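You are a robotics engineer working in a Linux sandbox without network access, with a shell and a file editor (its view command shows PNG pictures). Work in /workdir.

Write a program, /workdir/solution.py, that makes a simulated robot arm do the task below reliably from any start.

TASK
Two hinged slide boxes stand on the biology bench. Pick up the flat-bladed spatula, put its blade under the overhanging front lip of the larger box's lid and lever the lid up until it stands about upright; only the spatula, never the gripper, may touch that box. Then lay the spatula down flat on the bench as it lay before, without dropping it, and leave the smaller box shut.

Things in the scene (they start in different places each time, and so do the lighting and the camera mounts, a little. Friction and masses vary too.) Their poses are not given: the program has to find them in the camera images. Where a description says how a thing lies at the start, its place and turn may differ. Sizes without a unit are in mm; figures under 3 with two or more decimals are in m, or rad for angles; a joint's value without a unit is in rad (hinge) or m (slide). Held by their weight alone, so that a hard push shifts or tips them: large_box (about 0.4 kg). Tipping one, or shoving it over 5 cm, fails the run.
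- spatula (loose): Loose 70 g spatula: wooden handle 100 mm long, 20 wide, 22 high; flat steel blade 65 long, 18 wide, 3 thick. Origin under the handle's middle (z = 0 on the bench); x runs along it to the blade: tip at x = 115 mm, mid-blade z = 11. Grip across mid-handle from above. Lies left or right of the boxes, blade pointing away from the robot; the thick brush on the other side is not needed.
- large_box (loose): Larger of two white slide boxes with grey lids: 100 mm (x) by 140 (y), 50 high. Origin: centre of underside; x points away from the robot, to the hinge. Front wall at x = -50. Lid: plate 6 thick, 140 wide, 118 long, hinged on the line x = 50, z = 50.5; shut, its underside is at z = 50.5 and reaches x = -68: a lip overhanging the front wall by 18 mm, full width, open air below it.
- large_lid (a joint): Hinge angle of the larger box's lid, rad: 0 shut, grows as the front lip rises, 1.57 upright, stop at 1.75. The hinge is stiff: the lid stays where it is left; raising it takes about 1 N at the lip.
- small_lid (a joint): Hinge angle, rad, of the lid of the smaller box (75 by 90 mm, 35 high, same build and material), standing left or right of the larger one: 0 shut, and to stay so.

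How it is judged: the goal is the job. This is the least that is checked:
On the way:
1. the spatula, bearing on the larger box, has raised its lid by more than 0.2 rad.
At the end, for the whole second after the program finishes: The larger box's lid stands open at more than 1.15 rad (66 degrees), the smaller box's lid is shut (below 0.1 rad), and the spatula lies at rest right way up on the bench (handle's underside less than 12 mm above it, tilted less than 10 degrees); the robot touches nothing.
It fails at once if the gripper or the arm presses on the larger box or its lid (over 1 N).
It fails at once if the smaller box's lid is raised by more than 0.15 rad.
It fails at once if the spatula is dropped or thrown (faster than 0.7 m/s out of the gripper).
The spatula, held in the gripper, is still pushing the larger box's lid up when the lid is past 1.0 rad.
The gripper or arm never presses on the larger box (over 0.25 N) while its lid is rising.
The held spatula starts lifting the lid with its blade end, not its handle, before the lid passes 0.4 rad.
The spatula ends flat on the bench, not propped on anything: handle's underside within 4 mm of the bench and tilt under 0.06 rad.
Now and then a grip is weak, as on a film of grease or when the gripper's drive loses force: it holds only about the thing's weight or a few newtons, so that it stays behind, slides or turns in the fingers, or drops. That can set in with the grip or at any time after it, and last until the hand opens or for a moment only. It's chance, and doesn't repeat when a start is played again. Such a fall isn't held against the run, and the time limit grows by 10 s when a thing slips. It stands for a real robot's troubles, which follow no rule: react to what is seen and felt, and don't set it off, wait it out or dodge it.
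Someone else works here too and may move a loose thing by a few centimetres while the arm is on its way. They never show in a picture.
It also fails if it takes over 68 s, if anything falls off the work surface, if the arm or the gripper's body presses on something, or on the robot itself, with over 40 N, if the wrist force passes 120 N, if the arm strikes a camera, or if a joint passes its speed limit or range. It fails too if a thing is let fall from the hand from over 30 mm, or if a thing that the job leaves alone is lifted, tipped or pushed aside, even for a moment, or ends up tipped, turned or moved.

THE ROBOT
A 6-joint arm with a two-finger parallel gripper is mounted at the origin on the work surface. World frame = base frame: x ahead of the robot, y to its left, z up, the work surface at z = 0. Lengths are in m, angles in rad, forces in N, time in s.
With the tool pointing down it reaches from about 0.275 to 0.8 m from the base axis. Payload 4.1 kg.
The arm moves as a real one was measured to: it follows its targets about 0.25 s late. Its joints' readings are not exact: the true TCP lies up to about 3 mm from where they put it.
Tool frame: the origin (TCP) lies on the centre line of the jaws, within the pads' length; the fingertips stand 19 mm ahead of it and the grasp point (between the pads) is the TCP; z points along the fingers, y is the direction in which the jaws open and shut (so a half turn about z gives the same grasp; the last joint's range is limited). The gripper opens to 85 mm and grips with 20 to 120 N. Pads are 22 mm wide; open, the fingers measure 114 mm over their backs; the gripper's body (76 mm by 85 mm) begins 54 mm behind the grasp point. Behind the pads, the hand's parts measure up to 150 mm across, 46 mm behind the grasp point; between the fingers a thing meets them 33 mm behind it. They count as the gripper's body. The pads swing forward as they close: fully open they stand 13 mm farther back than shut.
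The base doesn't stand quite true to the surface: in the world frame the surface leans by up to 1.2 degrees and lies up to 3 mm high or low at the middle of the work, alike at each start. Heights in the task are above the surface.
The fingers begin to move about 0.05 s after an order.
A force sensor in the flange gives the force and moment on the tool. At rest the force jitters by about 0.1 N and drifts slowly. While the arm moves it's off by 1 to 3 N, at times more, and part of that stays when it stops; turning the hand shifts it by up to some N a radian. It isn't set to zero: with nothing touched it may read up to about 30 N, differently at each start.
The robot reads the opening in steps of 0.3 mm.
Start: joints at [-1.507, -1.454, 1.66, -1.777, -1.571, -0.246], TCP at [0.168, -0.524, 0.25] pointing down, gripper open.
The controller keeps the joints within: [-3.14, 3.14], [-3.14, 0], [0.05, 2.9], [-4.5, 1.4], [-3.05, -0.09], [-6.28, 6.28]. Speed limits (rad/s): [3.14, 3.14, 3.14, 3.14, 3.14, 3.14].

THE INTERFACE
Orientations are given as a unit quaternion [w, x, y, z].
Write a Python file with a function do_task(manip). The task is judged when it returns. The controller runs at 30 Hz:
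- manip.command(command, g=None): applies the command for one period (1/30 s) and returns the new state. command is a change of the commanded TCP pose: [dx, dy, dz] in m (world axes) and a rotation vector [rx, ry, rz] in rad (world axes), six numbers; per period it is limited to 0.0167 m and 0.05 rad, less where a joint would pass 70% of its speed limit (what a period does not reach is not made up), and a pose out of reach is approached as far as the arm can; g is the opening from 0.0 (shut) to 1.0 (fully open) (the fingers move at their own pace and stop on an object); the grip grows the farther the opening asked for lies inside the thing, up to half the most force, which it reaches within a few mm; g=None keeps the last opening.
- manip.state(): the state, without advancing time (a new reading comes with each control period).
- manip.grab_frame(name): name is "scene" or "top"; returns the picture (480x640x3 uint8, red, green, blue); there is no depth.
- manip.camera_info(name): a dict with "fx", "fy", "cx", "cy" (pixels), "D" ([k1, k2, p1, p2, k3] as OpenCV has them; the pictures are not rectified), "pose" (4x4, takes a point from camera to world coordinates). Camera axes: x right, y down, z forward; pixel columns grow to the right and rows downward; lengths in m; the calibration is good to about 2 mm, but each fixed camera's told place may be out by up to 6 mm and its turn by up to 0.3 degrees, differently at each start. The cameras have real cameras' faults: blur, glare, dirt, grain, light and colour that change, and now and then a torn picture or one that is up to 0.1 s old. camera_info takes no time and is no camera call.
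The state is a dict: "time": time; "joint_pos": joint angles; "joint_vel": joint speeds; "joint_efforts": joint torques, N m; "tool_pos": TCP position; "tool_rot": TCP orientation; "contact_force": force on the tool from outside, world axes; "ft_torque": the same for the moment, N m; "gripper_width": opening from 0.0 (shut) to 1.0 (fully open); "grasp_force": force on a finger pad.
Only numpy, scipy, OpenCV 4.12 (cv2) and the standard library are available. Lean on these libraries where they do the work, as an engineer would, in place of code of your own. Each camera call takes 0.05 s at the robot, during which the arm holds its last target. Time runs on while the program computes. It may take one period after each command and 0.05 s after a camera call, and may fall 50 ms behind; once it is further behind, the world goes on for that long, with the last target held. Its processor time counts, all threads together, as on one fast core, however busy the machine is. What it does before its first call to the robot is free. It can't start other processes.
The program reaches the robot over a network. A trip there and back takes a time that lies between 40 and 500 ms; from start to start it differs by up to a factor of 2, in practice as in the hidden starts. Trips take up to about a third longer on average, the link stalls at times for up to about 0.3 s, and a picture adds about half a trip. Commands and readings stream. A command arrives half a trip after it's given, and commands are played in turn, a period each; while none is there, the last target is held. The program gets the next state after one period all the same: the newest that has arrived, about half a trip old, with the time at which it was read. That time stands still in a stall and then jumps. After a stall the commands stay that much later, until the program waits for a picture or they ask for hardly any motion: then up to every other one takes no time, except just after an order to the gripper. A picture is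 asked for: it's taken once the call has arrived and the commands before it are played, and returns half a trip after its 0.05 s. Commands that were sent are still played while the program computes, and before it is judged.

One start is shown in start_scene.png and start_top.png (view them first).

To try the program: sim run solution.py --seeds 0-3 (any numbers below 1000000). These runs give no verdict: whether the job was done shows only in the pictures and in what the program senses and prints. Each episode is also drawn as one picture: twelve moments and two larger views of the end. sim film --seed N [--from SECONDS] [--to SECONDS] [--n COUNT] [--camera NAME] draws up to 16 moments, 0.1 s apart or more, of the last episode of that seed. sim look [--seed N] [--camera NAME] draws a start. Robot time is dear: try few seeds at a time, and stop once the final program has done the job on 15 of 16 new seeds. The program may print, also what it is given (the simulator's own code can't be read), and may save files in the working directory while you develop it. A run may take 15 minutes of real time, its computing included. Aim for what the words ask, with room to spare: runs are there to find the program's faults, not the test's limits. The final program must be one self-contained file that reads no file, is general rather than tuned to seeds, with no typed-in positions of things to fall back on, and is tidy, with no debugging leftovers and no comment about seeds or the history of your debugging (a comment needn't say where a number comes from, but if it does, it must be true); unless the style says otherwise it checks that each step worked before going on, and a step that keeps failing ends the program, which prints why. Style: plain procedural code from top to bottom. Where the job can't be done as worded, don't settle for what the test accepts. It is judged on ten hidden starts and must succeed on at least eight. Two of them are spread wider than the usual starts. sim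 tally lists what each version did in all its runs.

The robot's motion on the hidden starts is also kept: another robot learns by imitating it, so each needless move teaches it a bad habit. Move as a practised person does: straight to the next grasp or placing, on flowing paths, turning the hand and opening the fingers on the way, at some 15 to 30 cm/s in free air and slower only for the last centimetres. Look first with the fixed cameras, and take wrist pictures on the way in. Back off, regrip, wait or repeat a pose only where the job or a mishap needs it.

View /workdir/start_scene.png

View /workdir/start_top.png

```bash
cd /workdir; ls -la; sim --help; sim run --help; sim look --help; sim film --help; python3 -c "import cv2,scipy,numpy;print(cv2.__version__,scipy.__version__,numpy.__version__)"; nproc
```

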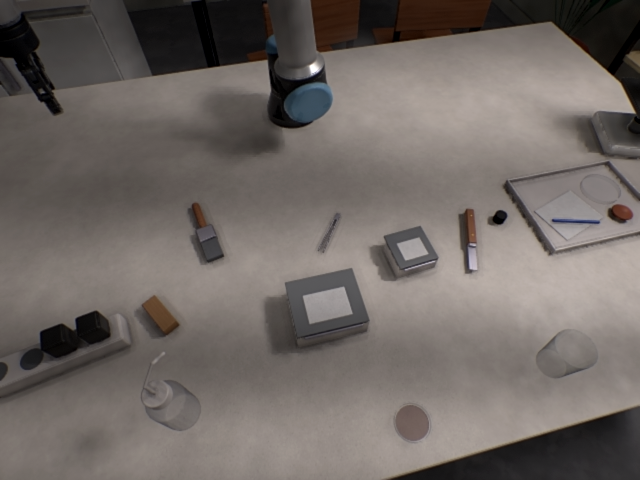

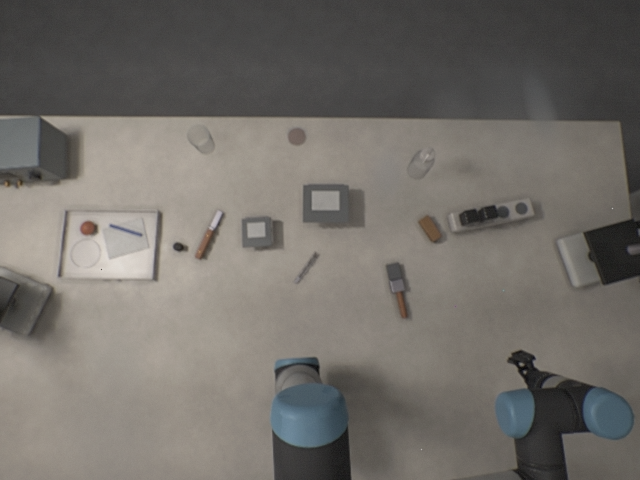

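```text
total 656
drwxr-xr-x  3 agent agent   4096 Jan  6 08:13 .
drwxr-xr-x 23 root  root    4096 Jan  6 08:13 ..
drwxr-xr-x  2 agent agent   4096 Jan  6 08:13 pics
-rw-r--r--  1 agent agent 305814 Jan  1  1970 start_scene.png
-rw-r--r--  1 agent agent 348245 Jan  1  1970 start_top.png
usage: sim [-h] {run,look,film,tally} ...

positional arguments:
  {run,look,film,tally}

options:
  -h, --help            show this help message and exit
usage: sim run [-h] [--seeds SEEDS] [--film] program

positional arguments:
  program

options:
  -h, --help     show this help message and exit
  --seeds SEEDS
  --film
usage: sim look [-h] [--seed SEED] [--camera CAMERA]

options:
  -h, --help       show this help message and exit
  --seed SEED
  --camera CAMERA
usage: sim film [-h] [--seed SEED] [--from START] [--to STOP] [--n N]
                [--camera CAMERA]

options:
  -h, --help       show this help message and exit
  --seed SEED
  --from START
  --to STOP
  --n N
  --camera CAMERA
4.12.0 1.16.1 2.3.5
4
```

```bash
cd /workdir; for s in 1 2; do sim look --seed $s; done; ls pics; sim tally
cat > grab.py <<'E'
import numpy as np, cv2, pickle, time, os
def do_task(m):
    s=m.state(); print(s)
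    d={}
    for n in ("top","scene"):
        d[n+"_info"]=m.camera_info(n); d[n]=[]
    for i in range(3):
        for n in ("top","scene"):
            d[n].append(m.grab_frame(n)); print(m.state()["time"])
    print(d["top_info"],d["scene_info"])
    os.makedirs("data",exist_ok=True)
    k=len(os.listdir("data"))
    pickle.dump(d,open("data/%d_%d.pkl"%(k,os.getpid()),"wb"))
E
sim run grab.py --seeds 0; ls data
```

```text
picture: /workdir/pics/look_1.png
picture: /workdir/pics/look_2.png
look_1.png
look_2.png
no runs yet
seed 0: ran (2.25 s)
  peaks (forces smoothed over 0.04 s; joint_speed as a share of its limit): {'wrist_N': 0.02, 'joint_speed': 0.0}
  printed:
    {'time': 0.0, 'joint_pos': array([-1.507104, -1.4535  ,  1.660008, -1.777296, -1.5708  , -0.246108]), 'joint_vel': array([ 1.69387833e-03, -1.12589540e-03, -3.74232962e-03, -9.40224900e-04,
           -3.19386037e-03,  7.80608705e-05]), 'joint_efforts': array([ 1.41496307e-01, -2.74404193e+01, -2.27229374e+01, -2.56700679e+00,
            1.32532155e-03,  1.61070697e-02]), 'tool_pos': array([ 0.16767825, -0.52379521,  0.25030186]), 'tool_rot': array([-2.02487949e-06,  8.07734014e-01, -5.89547083e-01, -4.07515034e-06]), 'contact_force': array([  4.28713086,   7.78677323, -13.01394162]), 'ft_torque': array([ 0.26030501, -0.02245442,  0.07288392]), 'grasp_force': 0.0, 'gripper_width': 1.0004683840749415}
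    0.125
    0.2833
    0.4417
    0.6
    0.7583
    0.9167
    {'fx': 390.7, 'fy': 390.15, 'cx': 324.14, 'cy': 242.49, 'D': array([-0.05513,  0.06234, -0.00062,  0.00087, -0.02063]), 'pose': array([[-0.00731664, -0.98684043,  0.16153153,  0.34454728],
           [-0.99996311,  0.00794737,  0.00325888, -0.0534779 ],
           [-0.00449975, -0.16150172, -0.98686217,  1.18516943],
           [ 0.        ,  0.        ,  0.        ,  1.        ]])} {'fx': 391.58, 'fy': 391.13, 'cx': 319.92, 'cy': 238.51, 'D': array([-0.05389,  0.05909, -0.00084,  0.00067, -0.01916]), 'pose': array([[ 0.23459239,  0.83443058, -0.4986903 ,  0.93801176],
           [ 0.97205646, -0.19686493,  0.1278688 , -0.1433528 ],
           [ 0.00852301, -0.51475217, -0.85729666,  0.77832423],
           [ 0.        ,  0.        ,  0.        ,  1.        ]])}
1 run
0_983.pkl
```

View /workdir/pics/look_1.png

View /workdir/pics/look_2.png

```bash
cd /workdir; ls -la pics; sim tally
```

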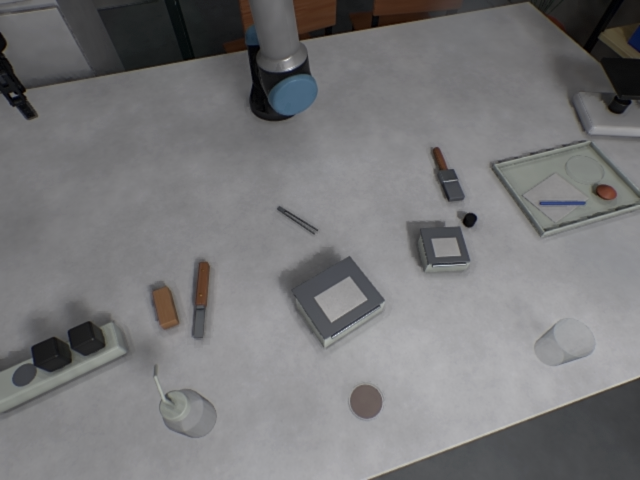

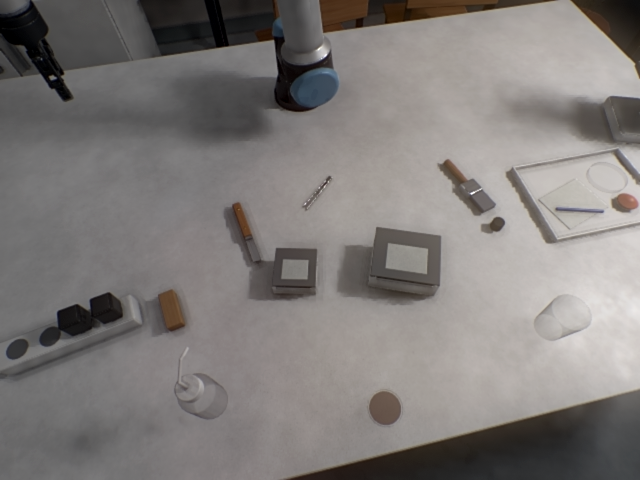

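```text
total 604
drwxr-xr-x 2 agent agent   4096 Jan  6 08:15 .
drwxr-xr-x 4 agent agent   4096 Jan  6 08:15 ..
-rw-r--r-- 1 agent agent 304351 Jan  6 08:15 look_1.png
-rw-r--r-- 1 agent agent 301530 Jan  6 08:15 look_2.png
version 1, grab.py: 1 runs, on seeds 0; peak wrist force 0 N, highest fall 0 mm, largest shift of a thing to be left alone 0 mm
The program as it stands hasn't run.
```

```bash
cd /workdir; sed -i 's/print(s)//; s/; print(m.state()\["time"\])//; s/print(d\["top_info"\],d\["scene_info"\])/print(d["top_info"]["pose"][:3,3],m.state()["time"])/; s/s=m.state();/s=m.state()/' grab.py; sed -i 's/^    pickle.dump.*/    f="data\/%d_%d.pkl"%(k,os.getpid()); print(f); pickle.dump(d,open(f,"wb"))/' grab.py; sim run grab.py --seeds 1-13; ls data
```

```text
seed 1: ran (2.07 s)
  peaks (forces smoothed over 0.04 s; joint_speed as a share of its limit): {'wrist_N': 0.02, 'joint_speed': 0.0}
  printed:
    [ 0.32721824 -0.04303927  1.20644095] 0.7417
    data/1_1396.pkl
seed 2: ran (2.12 s)
  peaks (forces smoothed over 0.04 s; joint_speed as a share of its limit): {'wrist_N': 0.02, 'joint_speed': 0.0}
  printed:
    [ 0.33869208 -0.02611759  1.21176177] 0.7917
    data/2_1393.pkl
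seed 3: ran (2.09 s)
  peaks (forces smoothed over 0.04 s; joint_speed as a share of its limit): {'wrist_N': 0.02, 'joint_speed': 0.0}
  printed:
    [ 0.35172851 -0.04292093  1.21245682] 0.7667
    data/3_1394.pkl
seed 4: ran (2.1 s)
  peaks (forces smoothed over 0.04 s; joint_speed as a share of its limit): {'wrist_N': 0.02, 'joint_speed': 0.0}
  printed:
    [ 0.32830226 -0.05616333  1.20973789] 0.775
    data/4_1395.pkl
seed 5: ran (2.15 s)
  peaks (forces smoothed over 0.04 s; joint_speed as a share of its limit): {'wrist_N': 0.02, 'joint_speed': 0.0}
  printed:
    [ 0.33709675 -0.03113959  1.19749487] 0.8167
    data/6_2684.pkl
seed 6: ran (1.99 s)
  peaks (forces smoothed over 0.04 s; joint_speed as a share of its limit): {'wrist_N': 0.02, 'joint_speed': 0.0}
  printed:
    [ 0.36428188 -0.0571514   1.19951198] 0.675
    data/5_2687.pkl
seed 7: ran (2.23 s)
  peaks (forces smoothed over 0.04 s; joint_speed as a share of its limit): {'wrist_N': 0.02, 'joint_speed': 0.0}
  printed:
    [ 0.32388074 -0.05236511  1.19042521] 0.9
    data/8_2690.pkl
seed 8: ran (2.02 s)
  peaks (forces smoothed over 0.04 s; joint_speed as a share of its limit): {'wrist_N': 0.02, 'joint_speed': 0.0}
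  printed:
    [ 0.35913573 -0.0345486   1.20210309] 0.7
    data/7_2692.pkl
seed 9: ran (1.98 s)
  peaks (forces smoothed over 0.04 s; joint_speed as a share of its limit): {'wrist_N': 0.02, 'joint_speed': 0.0}
  printed:
    [ 0.33762302 -0.04376428  1.2110416 ] 0.6667
    data/9_3917.pkl
seed 10: ran (2.05 s)
  peaks (forces smoothed over 0.04 s; joint_speed as a share of its limit): {'wrist_N': 0.02, 'joint_speed': 0.0}
  printed:
    [ 0.36410942 -0.05282064  1.21635491] 0.725
    data/10_3927.pkl
seed 11: ran (2.09 s)
  peaks (forces smoothed over 0.04 s; joint_speed as a share of its limit): {'wrist_N': 0.02, 'joint_speed': 0.0}
  printed:
    [ 0.33426764 -0.05124839  1.2168852 ] 0.7667
    data/11_3930.pkl
seed 12: ran (2.26 s)
  peaks (forces smoothed over 0.04 s; joint_speed as a share of its limit): {'wrist_N': 0.02, 'joint_speed': 0.0}
  printed:
    [ 0.34674866 -0.03638004  1.19950206] 0.925
    data/12_3933.pkl
seed 13: ran (2.08 s)
  peaks (forces smoothed over 0.04 s; joint_speed as a share of its limit): {'wrist_N': 0.02, 'joint_speed': 0.0}
  printed:
    [ 0.36155981 -0.04593891  1.21277398] 0.7583
    data/13_5189.pkl
13 run
0_983.pkl
10_3927.pkl
11_3930.pkl
12_3933.pkl
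13_5189.pkl
1_1396.pkl
2_1393.pkl
3_1394.pkl
4_1395.pkl
5_2687.pkl
6_2684.pkl
7_2692.pkl
8_2690.pkl
9_3917.pkl
```

```bash
cd /workdir; mkdir -p d; mv data/0_* d/0.pkl; for p in 1:1 2:2 3:3 4:4 6:5 5:6 8:7 7:8 9:9 10:10 11:11 12:12 13:13; do mv data/${p%:*}_* d/${p#*:}.pkl; done
cat > ortho.py <<'E'
import numpy as np, cv2, pickle
def proj(info,P):
    T=np.linalg.inv(info["pose"]);K=np.array([[info["fx"],0,info["cx"]],[0,info["fy"],info["cy"]],[0,0,1]])
    c=P@T[:3,:3].T+T[:3,3];x=c[...,0]/c[...,2];y=c[...,1]/c[...,2];k1,k2,p1,p2,k3=info["D"];r=x*x+y*y;f=1+r*(k1+r*(k2+r*k3))
    return np.stack([K[0,0]*(x*f+2*p1*x*y+p2*(r+2*x*x))+K[0,2],K[1,1]*(y*f+p1*(r+2*y*y)+2*p2*x*y)+K[1,2]],-1)
def ortho(im,info,z,res=.001,x=(.25,.8),y=(-.48,.48)):
    X,Y=np.meshgrid(np.arange(x[1],x[0],-res),np.arange(y[1],y[0],-res),indexing="ij")
    uv=proj(info,np.stack([X,Y,X*0+z],-1)).astype(np.float32)
    return cv2.remap(im,uv[...,0],uv[...,1],cv2.INTER_CUBIC)
if __name__=="__main__":
  for g,ss in enumerate([range(0,4),range(4,8),range(8,12),range(12,14)]):
    rows=[]
    for s in ss:
        d=pickle.load(open(f"d/{s}.pkl","rb"))
        rows.append(np.hstack([ortho(d[n][0],d[n+"_info"],.02) for n in("top","scene")]))
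    cv2.imwrite(f"pics/o{g}.png",cv2.resize(np.vstack(rows)[...,::-1],None,fx=.85,fy=.85,interpolation=cv2.INTER_AREA))
E
python3 ortho.py
```

View /workdir/pics/o0.png

View /workdir/pics/o1.png

View /workdir/pics/o2.png

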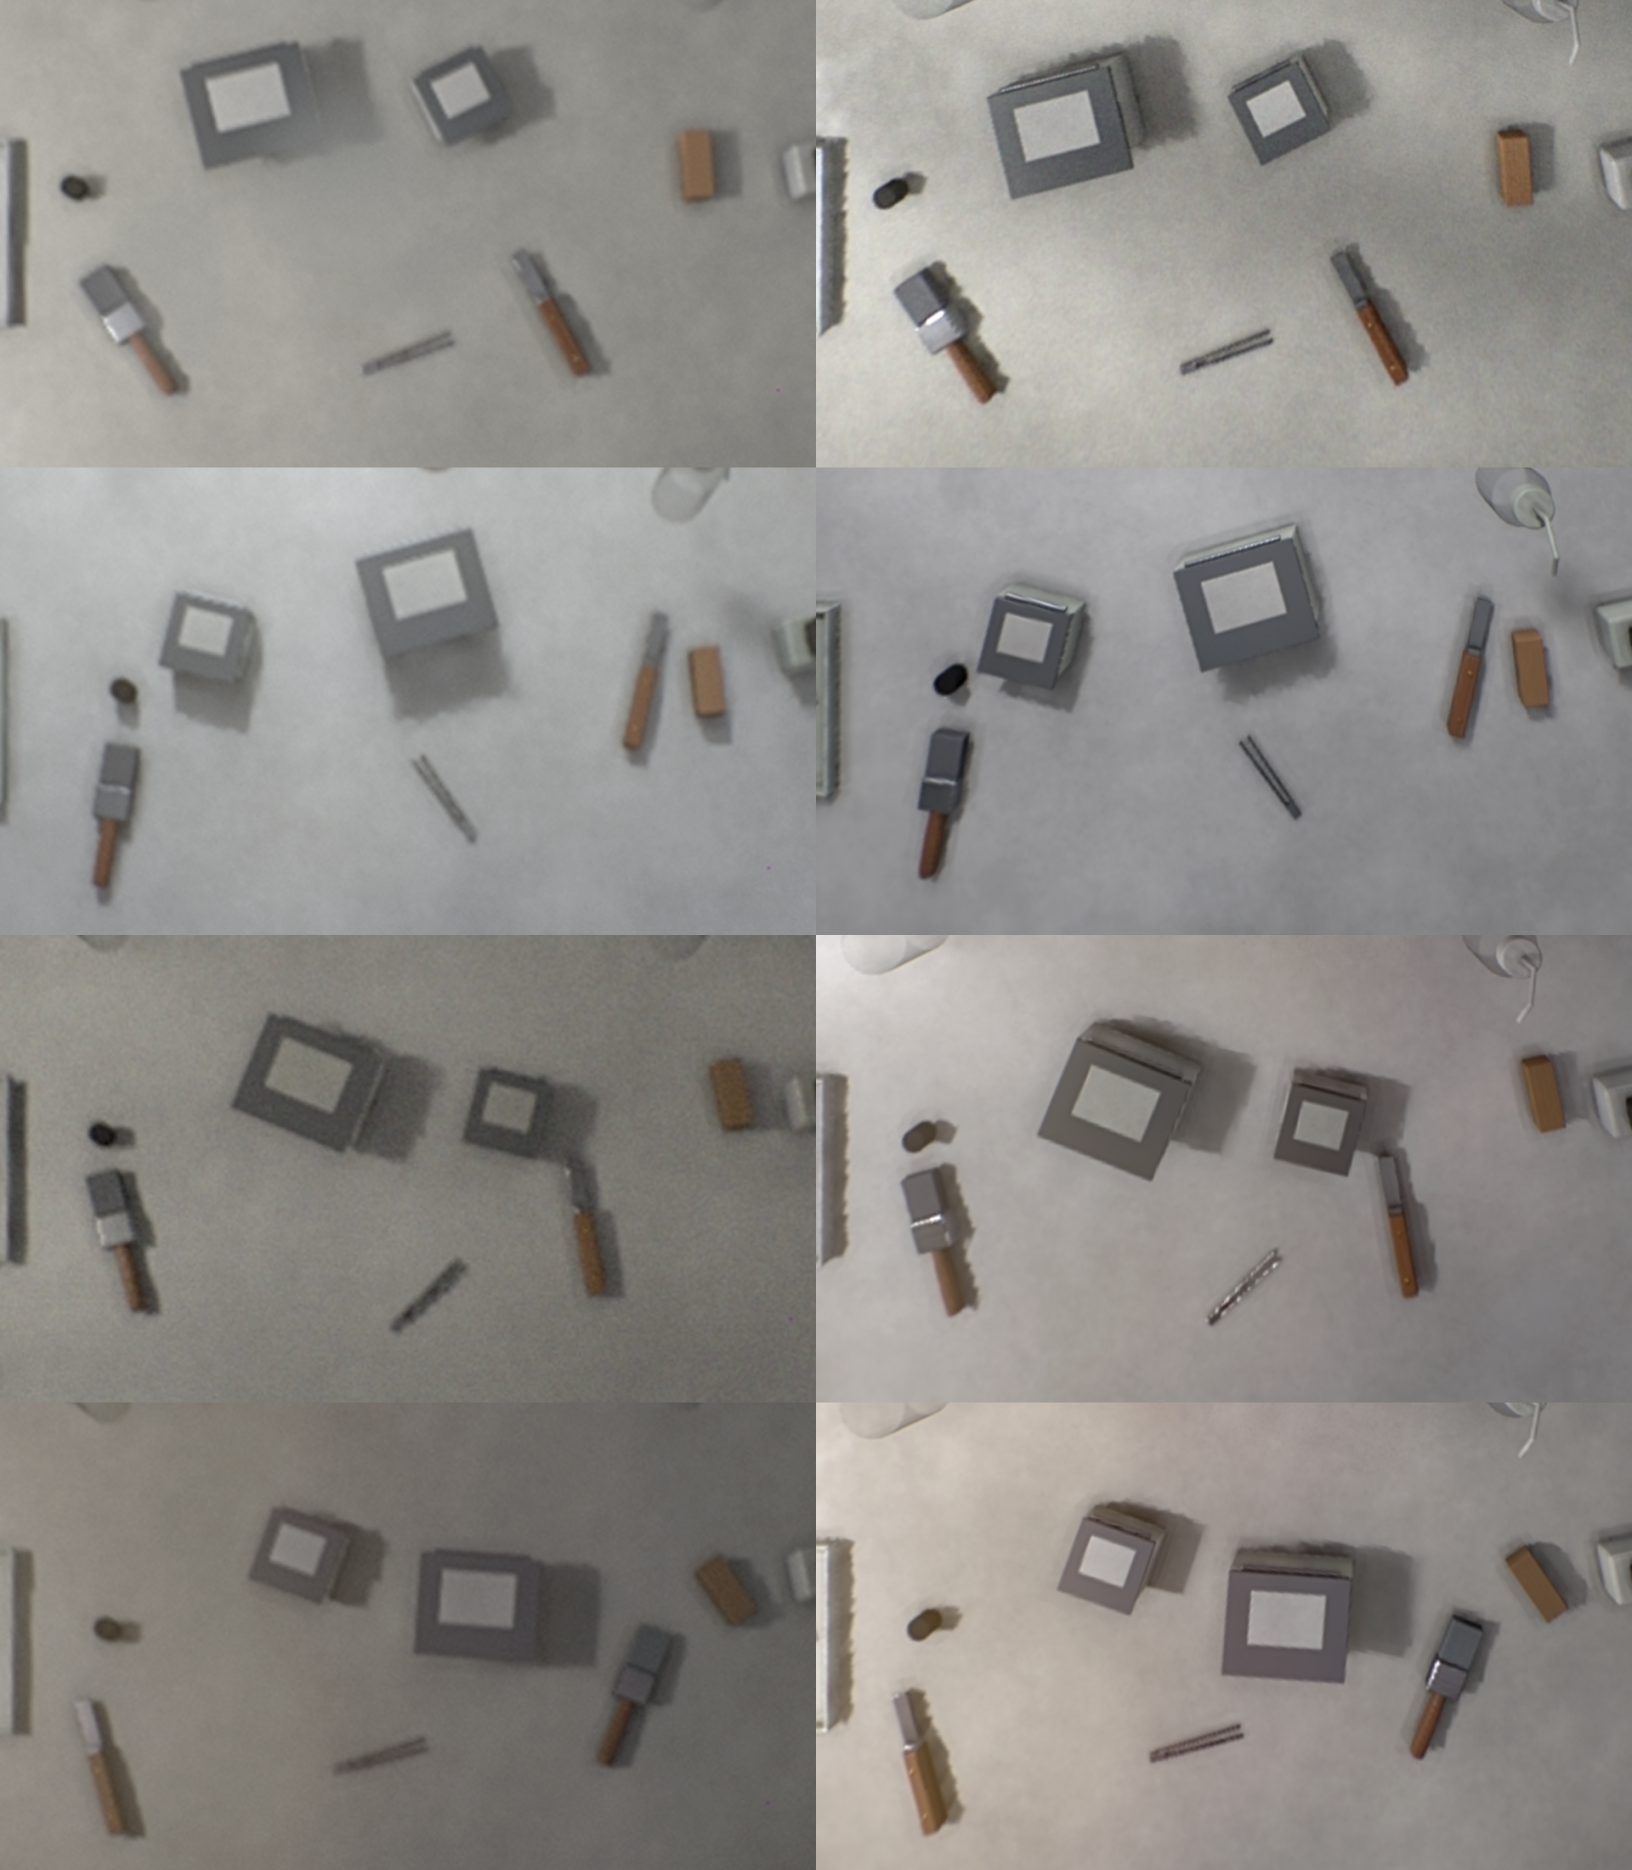

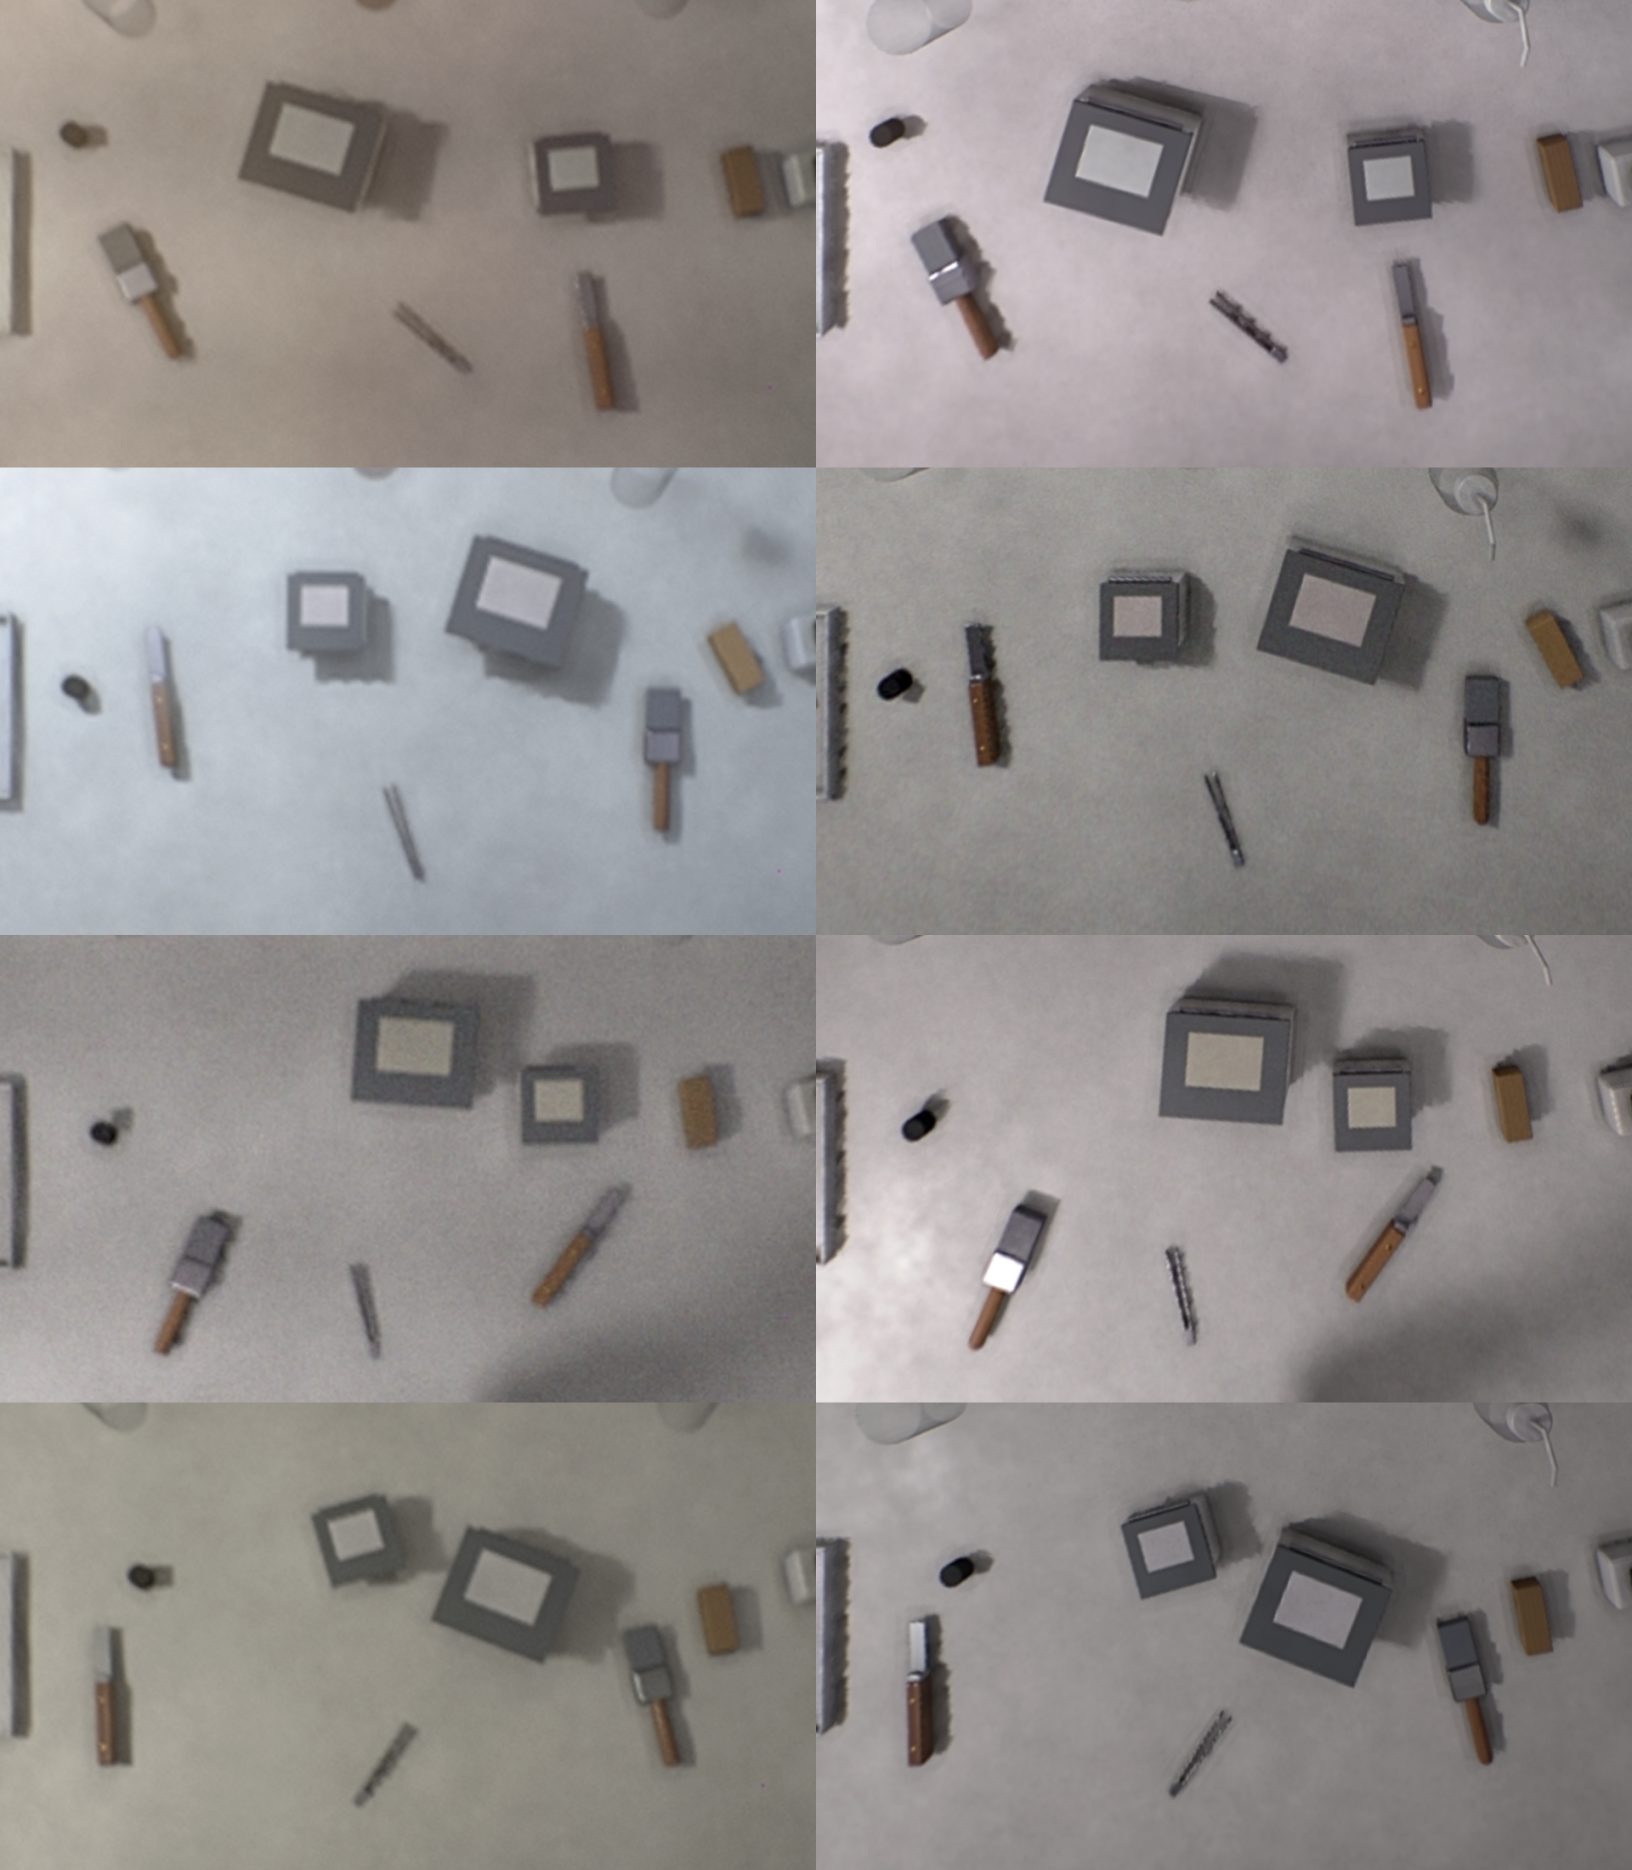

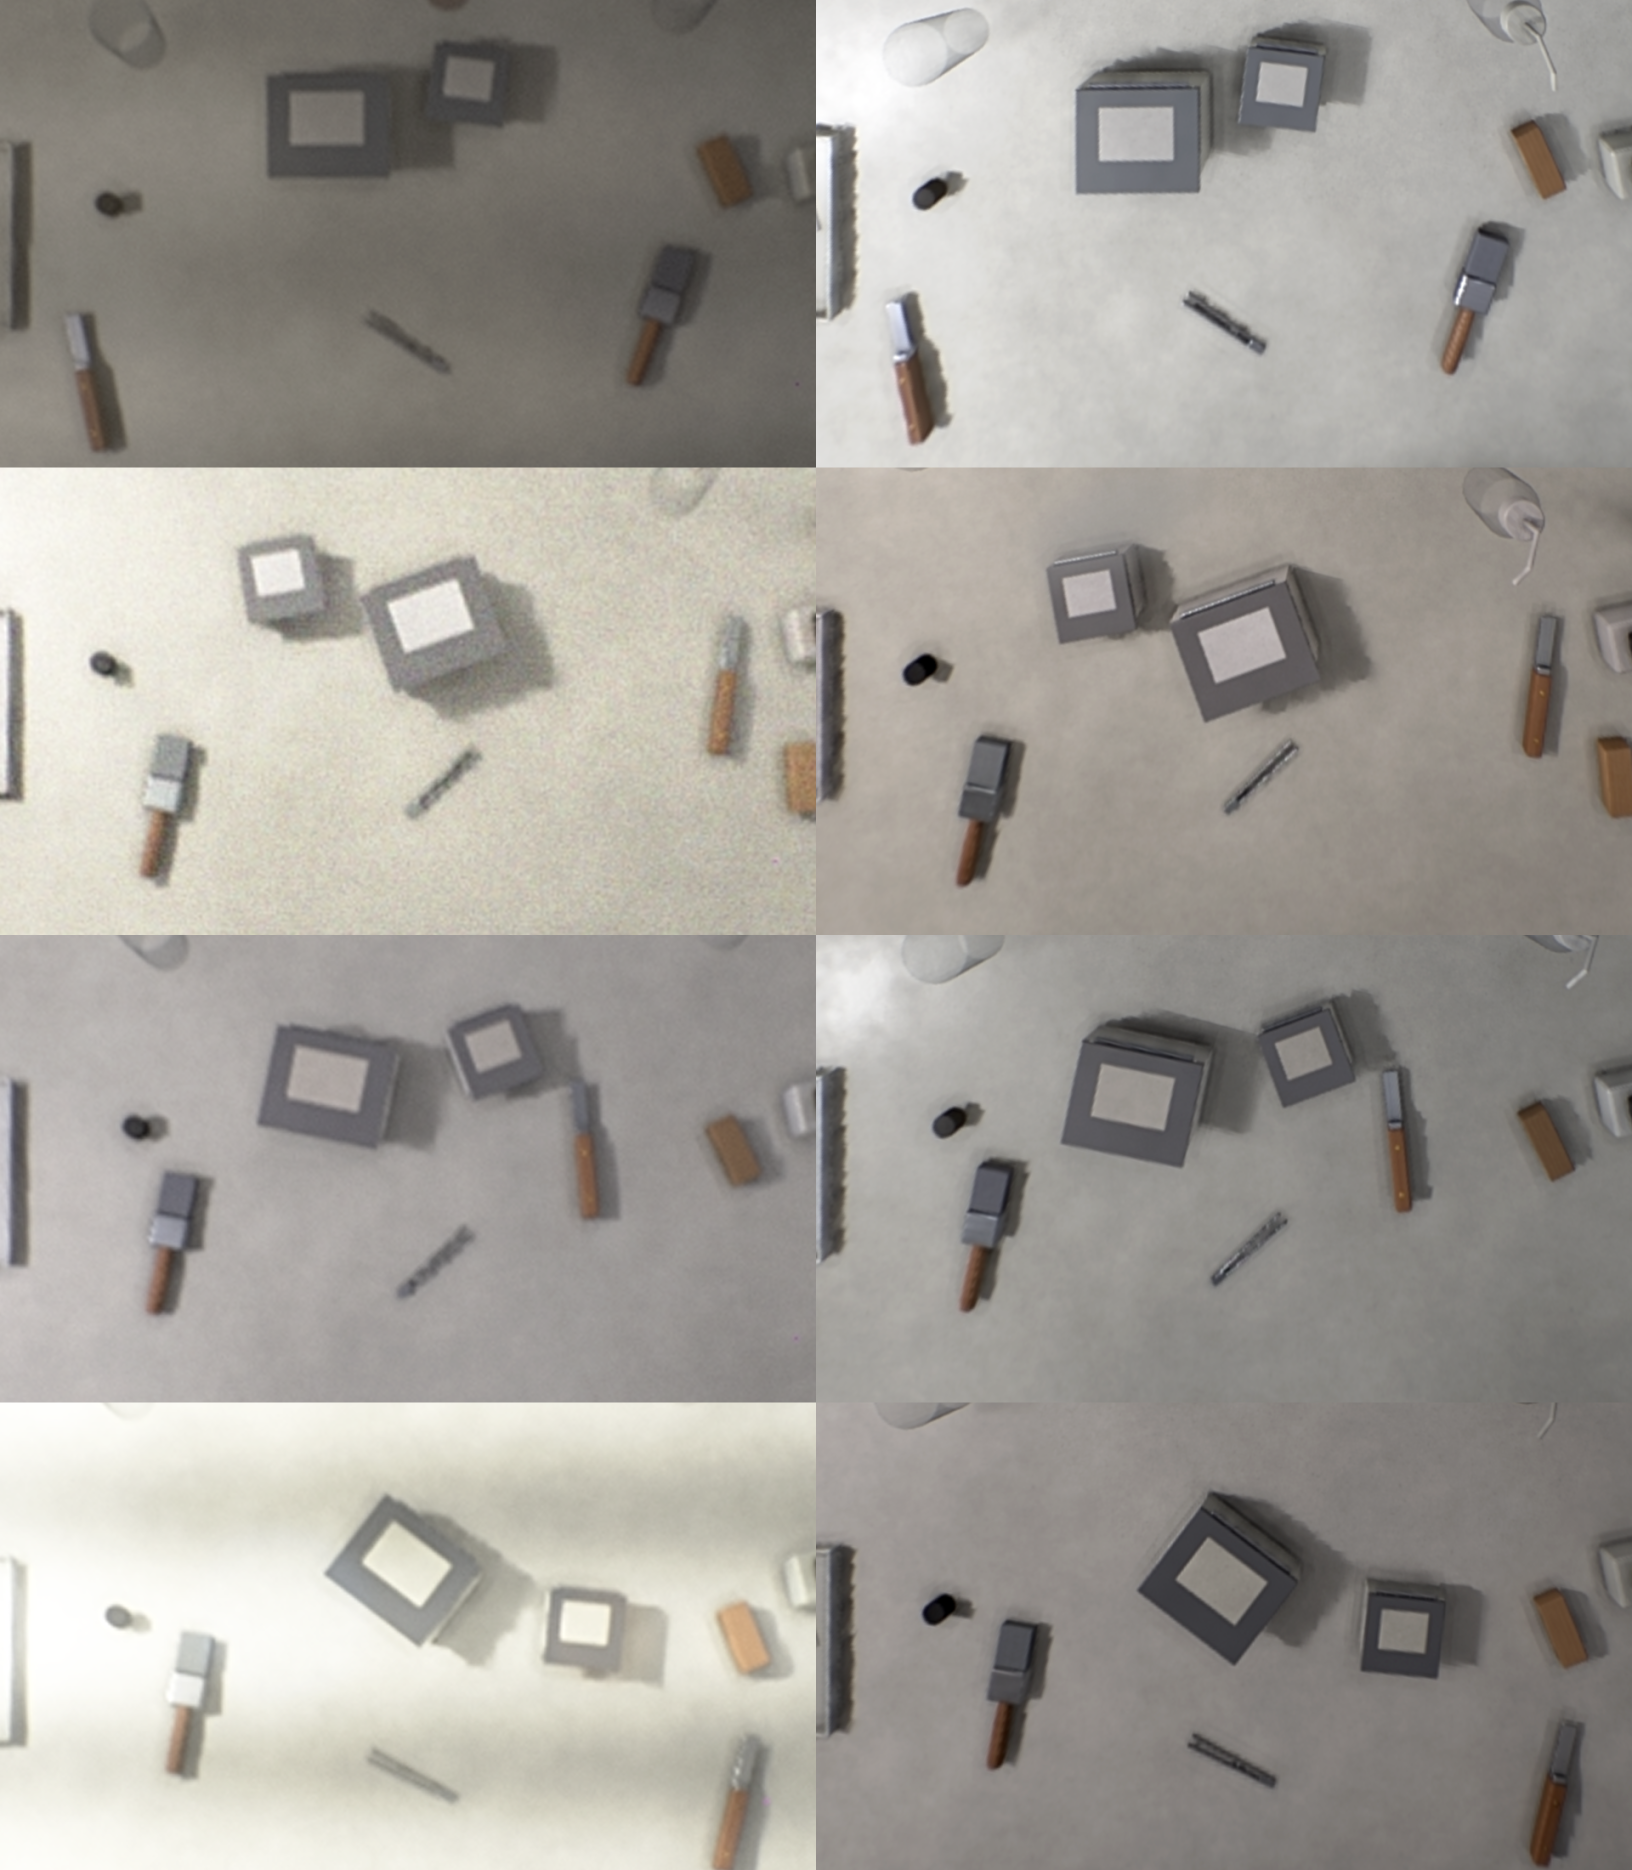

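```bash
cd /workdir; cat > touch.py <<'E'
import numpy as np, pickle, os
from scipy.spatial.transform import Rotation as R
def do_task(m):
    s=m.state(); p=s["tool_pos"].copy(); log=[]; yaw=[-1.261]
    tag=int(m.camera_info("top")["pose"][0,3]*1e4)
    pts={3445:[(0.34,-0.36),(0.5,-0.3),(0.5,0),(0.53,0.22),(0.33,0.17)]}.get(tag,[(0.34,-0.36),(0.48,0.0),(0.52,0.2),(0.33,0.17)])
    def step(d,dy=0,g=0.0):
        nonlocal p
        p=p+d; s=m.command(np.r_[d,0,0,dy],g); log.append((p.copy(),s)); return s
    def go(t,v=.25,y=0):
        d=t-p; n=max(8,int(np.linalg.norm(d)/v*45)); u=np.linspace(0,1,n+1); u=u*u*(3-2*u); dy=y-yaw[0]; yaw[0]=y
        for k in np.diff(u): step(d*k,dy*k)
    for x,y in pts:
        go(np.array([x,y,.09])); go(np.array([x,y,.034]),.1)
        for _ in range(15): s=step(np.zeros(3))
        print("err",np.round((s["tool_pos"]-p)*1e3,2))
        f0=s["contact_force"][2]
        while p[2]>0.003:
            s=step(np.array([0,0,-.0003]))
            if s["contact_force"][2]-f0>4: break
        print(x,y,"bench z mm",(s["tool_pos"][2]-.019)*1e3,s["tool_pos"],s["contact_force"][2]-f0,s["gripper_width"])
        for _ in range(3): step(np.array([0,0,.001]))
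        go(np.array([x,y,.09]),.15)
    pickle.dump(log,open("touch%d.pkl"%tag,"wb"))
E
sim run touch.py --seeds 0; sim run touch.py --seeds 3
```

```bash
cd /workdir; cat > cl.py <<'E'
from ortho import *
rows=[]
for s in (0,3,5,7,9,12,13):
    d=pickle.load(open(f"d/{s}.pkl","rb"))
    im=np.mean(d["scene"],0).astype(np.uint8)
    if s in(3,): cv2.imwrite("pics/c3.png",cv2.resize(im[130:370,130:560,::-1],None,fx=4,fy=4,interpolation=cv2.INTER_CUBIC))
E
python3 cl.py
```

View /workdir/pics/c3.png

```text
seed 0: stopped at 29.36 s: the force at the wrist passed 120 N (29.36 s)
  peaks (forces smoothed over 0.04 s; joint_speed as a share of its limit): {'wrist_N': 123.31, 'joint_speed': 0.23}
  printed:
    err [-0.    0.    0.55]
    0.34 -0.36 bench z mm -4.328013889184586 [ 0.34000728 -0.36002566  0.01467199] 11.714011673819469 0.0
    err [-0.01  0.    0.54]
    0.5 -0.3 bench z mm -5.506402918571402 [ 0.50002323 -0.3000378   0.0134936 ] 12.256282144101736 0.0
    err [-0.01  0.    0.86]
    0.5 0 bench z mm -3.4508732090764367 [ 5.00043883e-01 -9.60547031e-06  1.55491268e-02] 18.03742145533969 0.0
    err [-0.02 -0.    0.8 ]
    0.53 0.22 bench z mm -2.385101508739915 [0.53000716 0.22000396 0.0166149 ] 7.73425915736056 0.0
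    err [0.06 0.   3.37]
    0.33 0.17 bench z mm -0.6188624323701236 [0.33004788 0.17002113 0.01838114] 26.493271555761893 0.0
seed 0 drawn, picture: /workdir/pics/film_15_0.png
1 run
seed 3: ran (25.41 s)
  peaks (forces smoothed over 0.04 s; joint_speed as a share of its limit): {'wrist_N': 87.38, 'joint_speed': 0.23}
  printed:
    err [-0.01 -0.    0.47]
    0.34 -0.36 bench z mm -4.371531393373011 [ 0.34001979 -0.36005775  0.01462847] 17.658835651444413 0.0
    err [-0.01 -0.    0.86]
    0.48 0.0 bench z mm -3.192988362813856 [ 4.80033226e-01 -6.41507889e-06  1.58070116e-02] 12.70736356208975 0.0
    err [-0.01 -0.    0.66]
    0.52 0.2 bench z mm -2.4724860003190843 [0.52004366 0.20001864 0.01652751] 14.380740803247518 0.0
    err [-0.  -0.   0.5]
    0.33 0.17 bench z mm -0.5239012668816801 [0.33002019 0.1700087  0.0184761 ] 10.747926227087612 0.0
seed 3 drawn, picture: /workdir/pics/film_16_3.png
1 run
```

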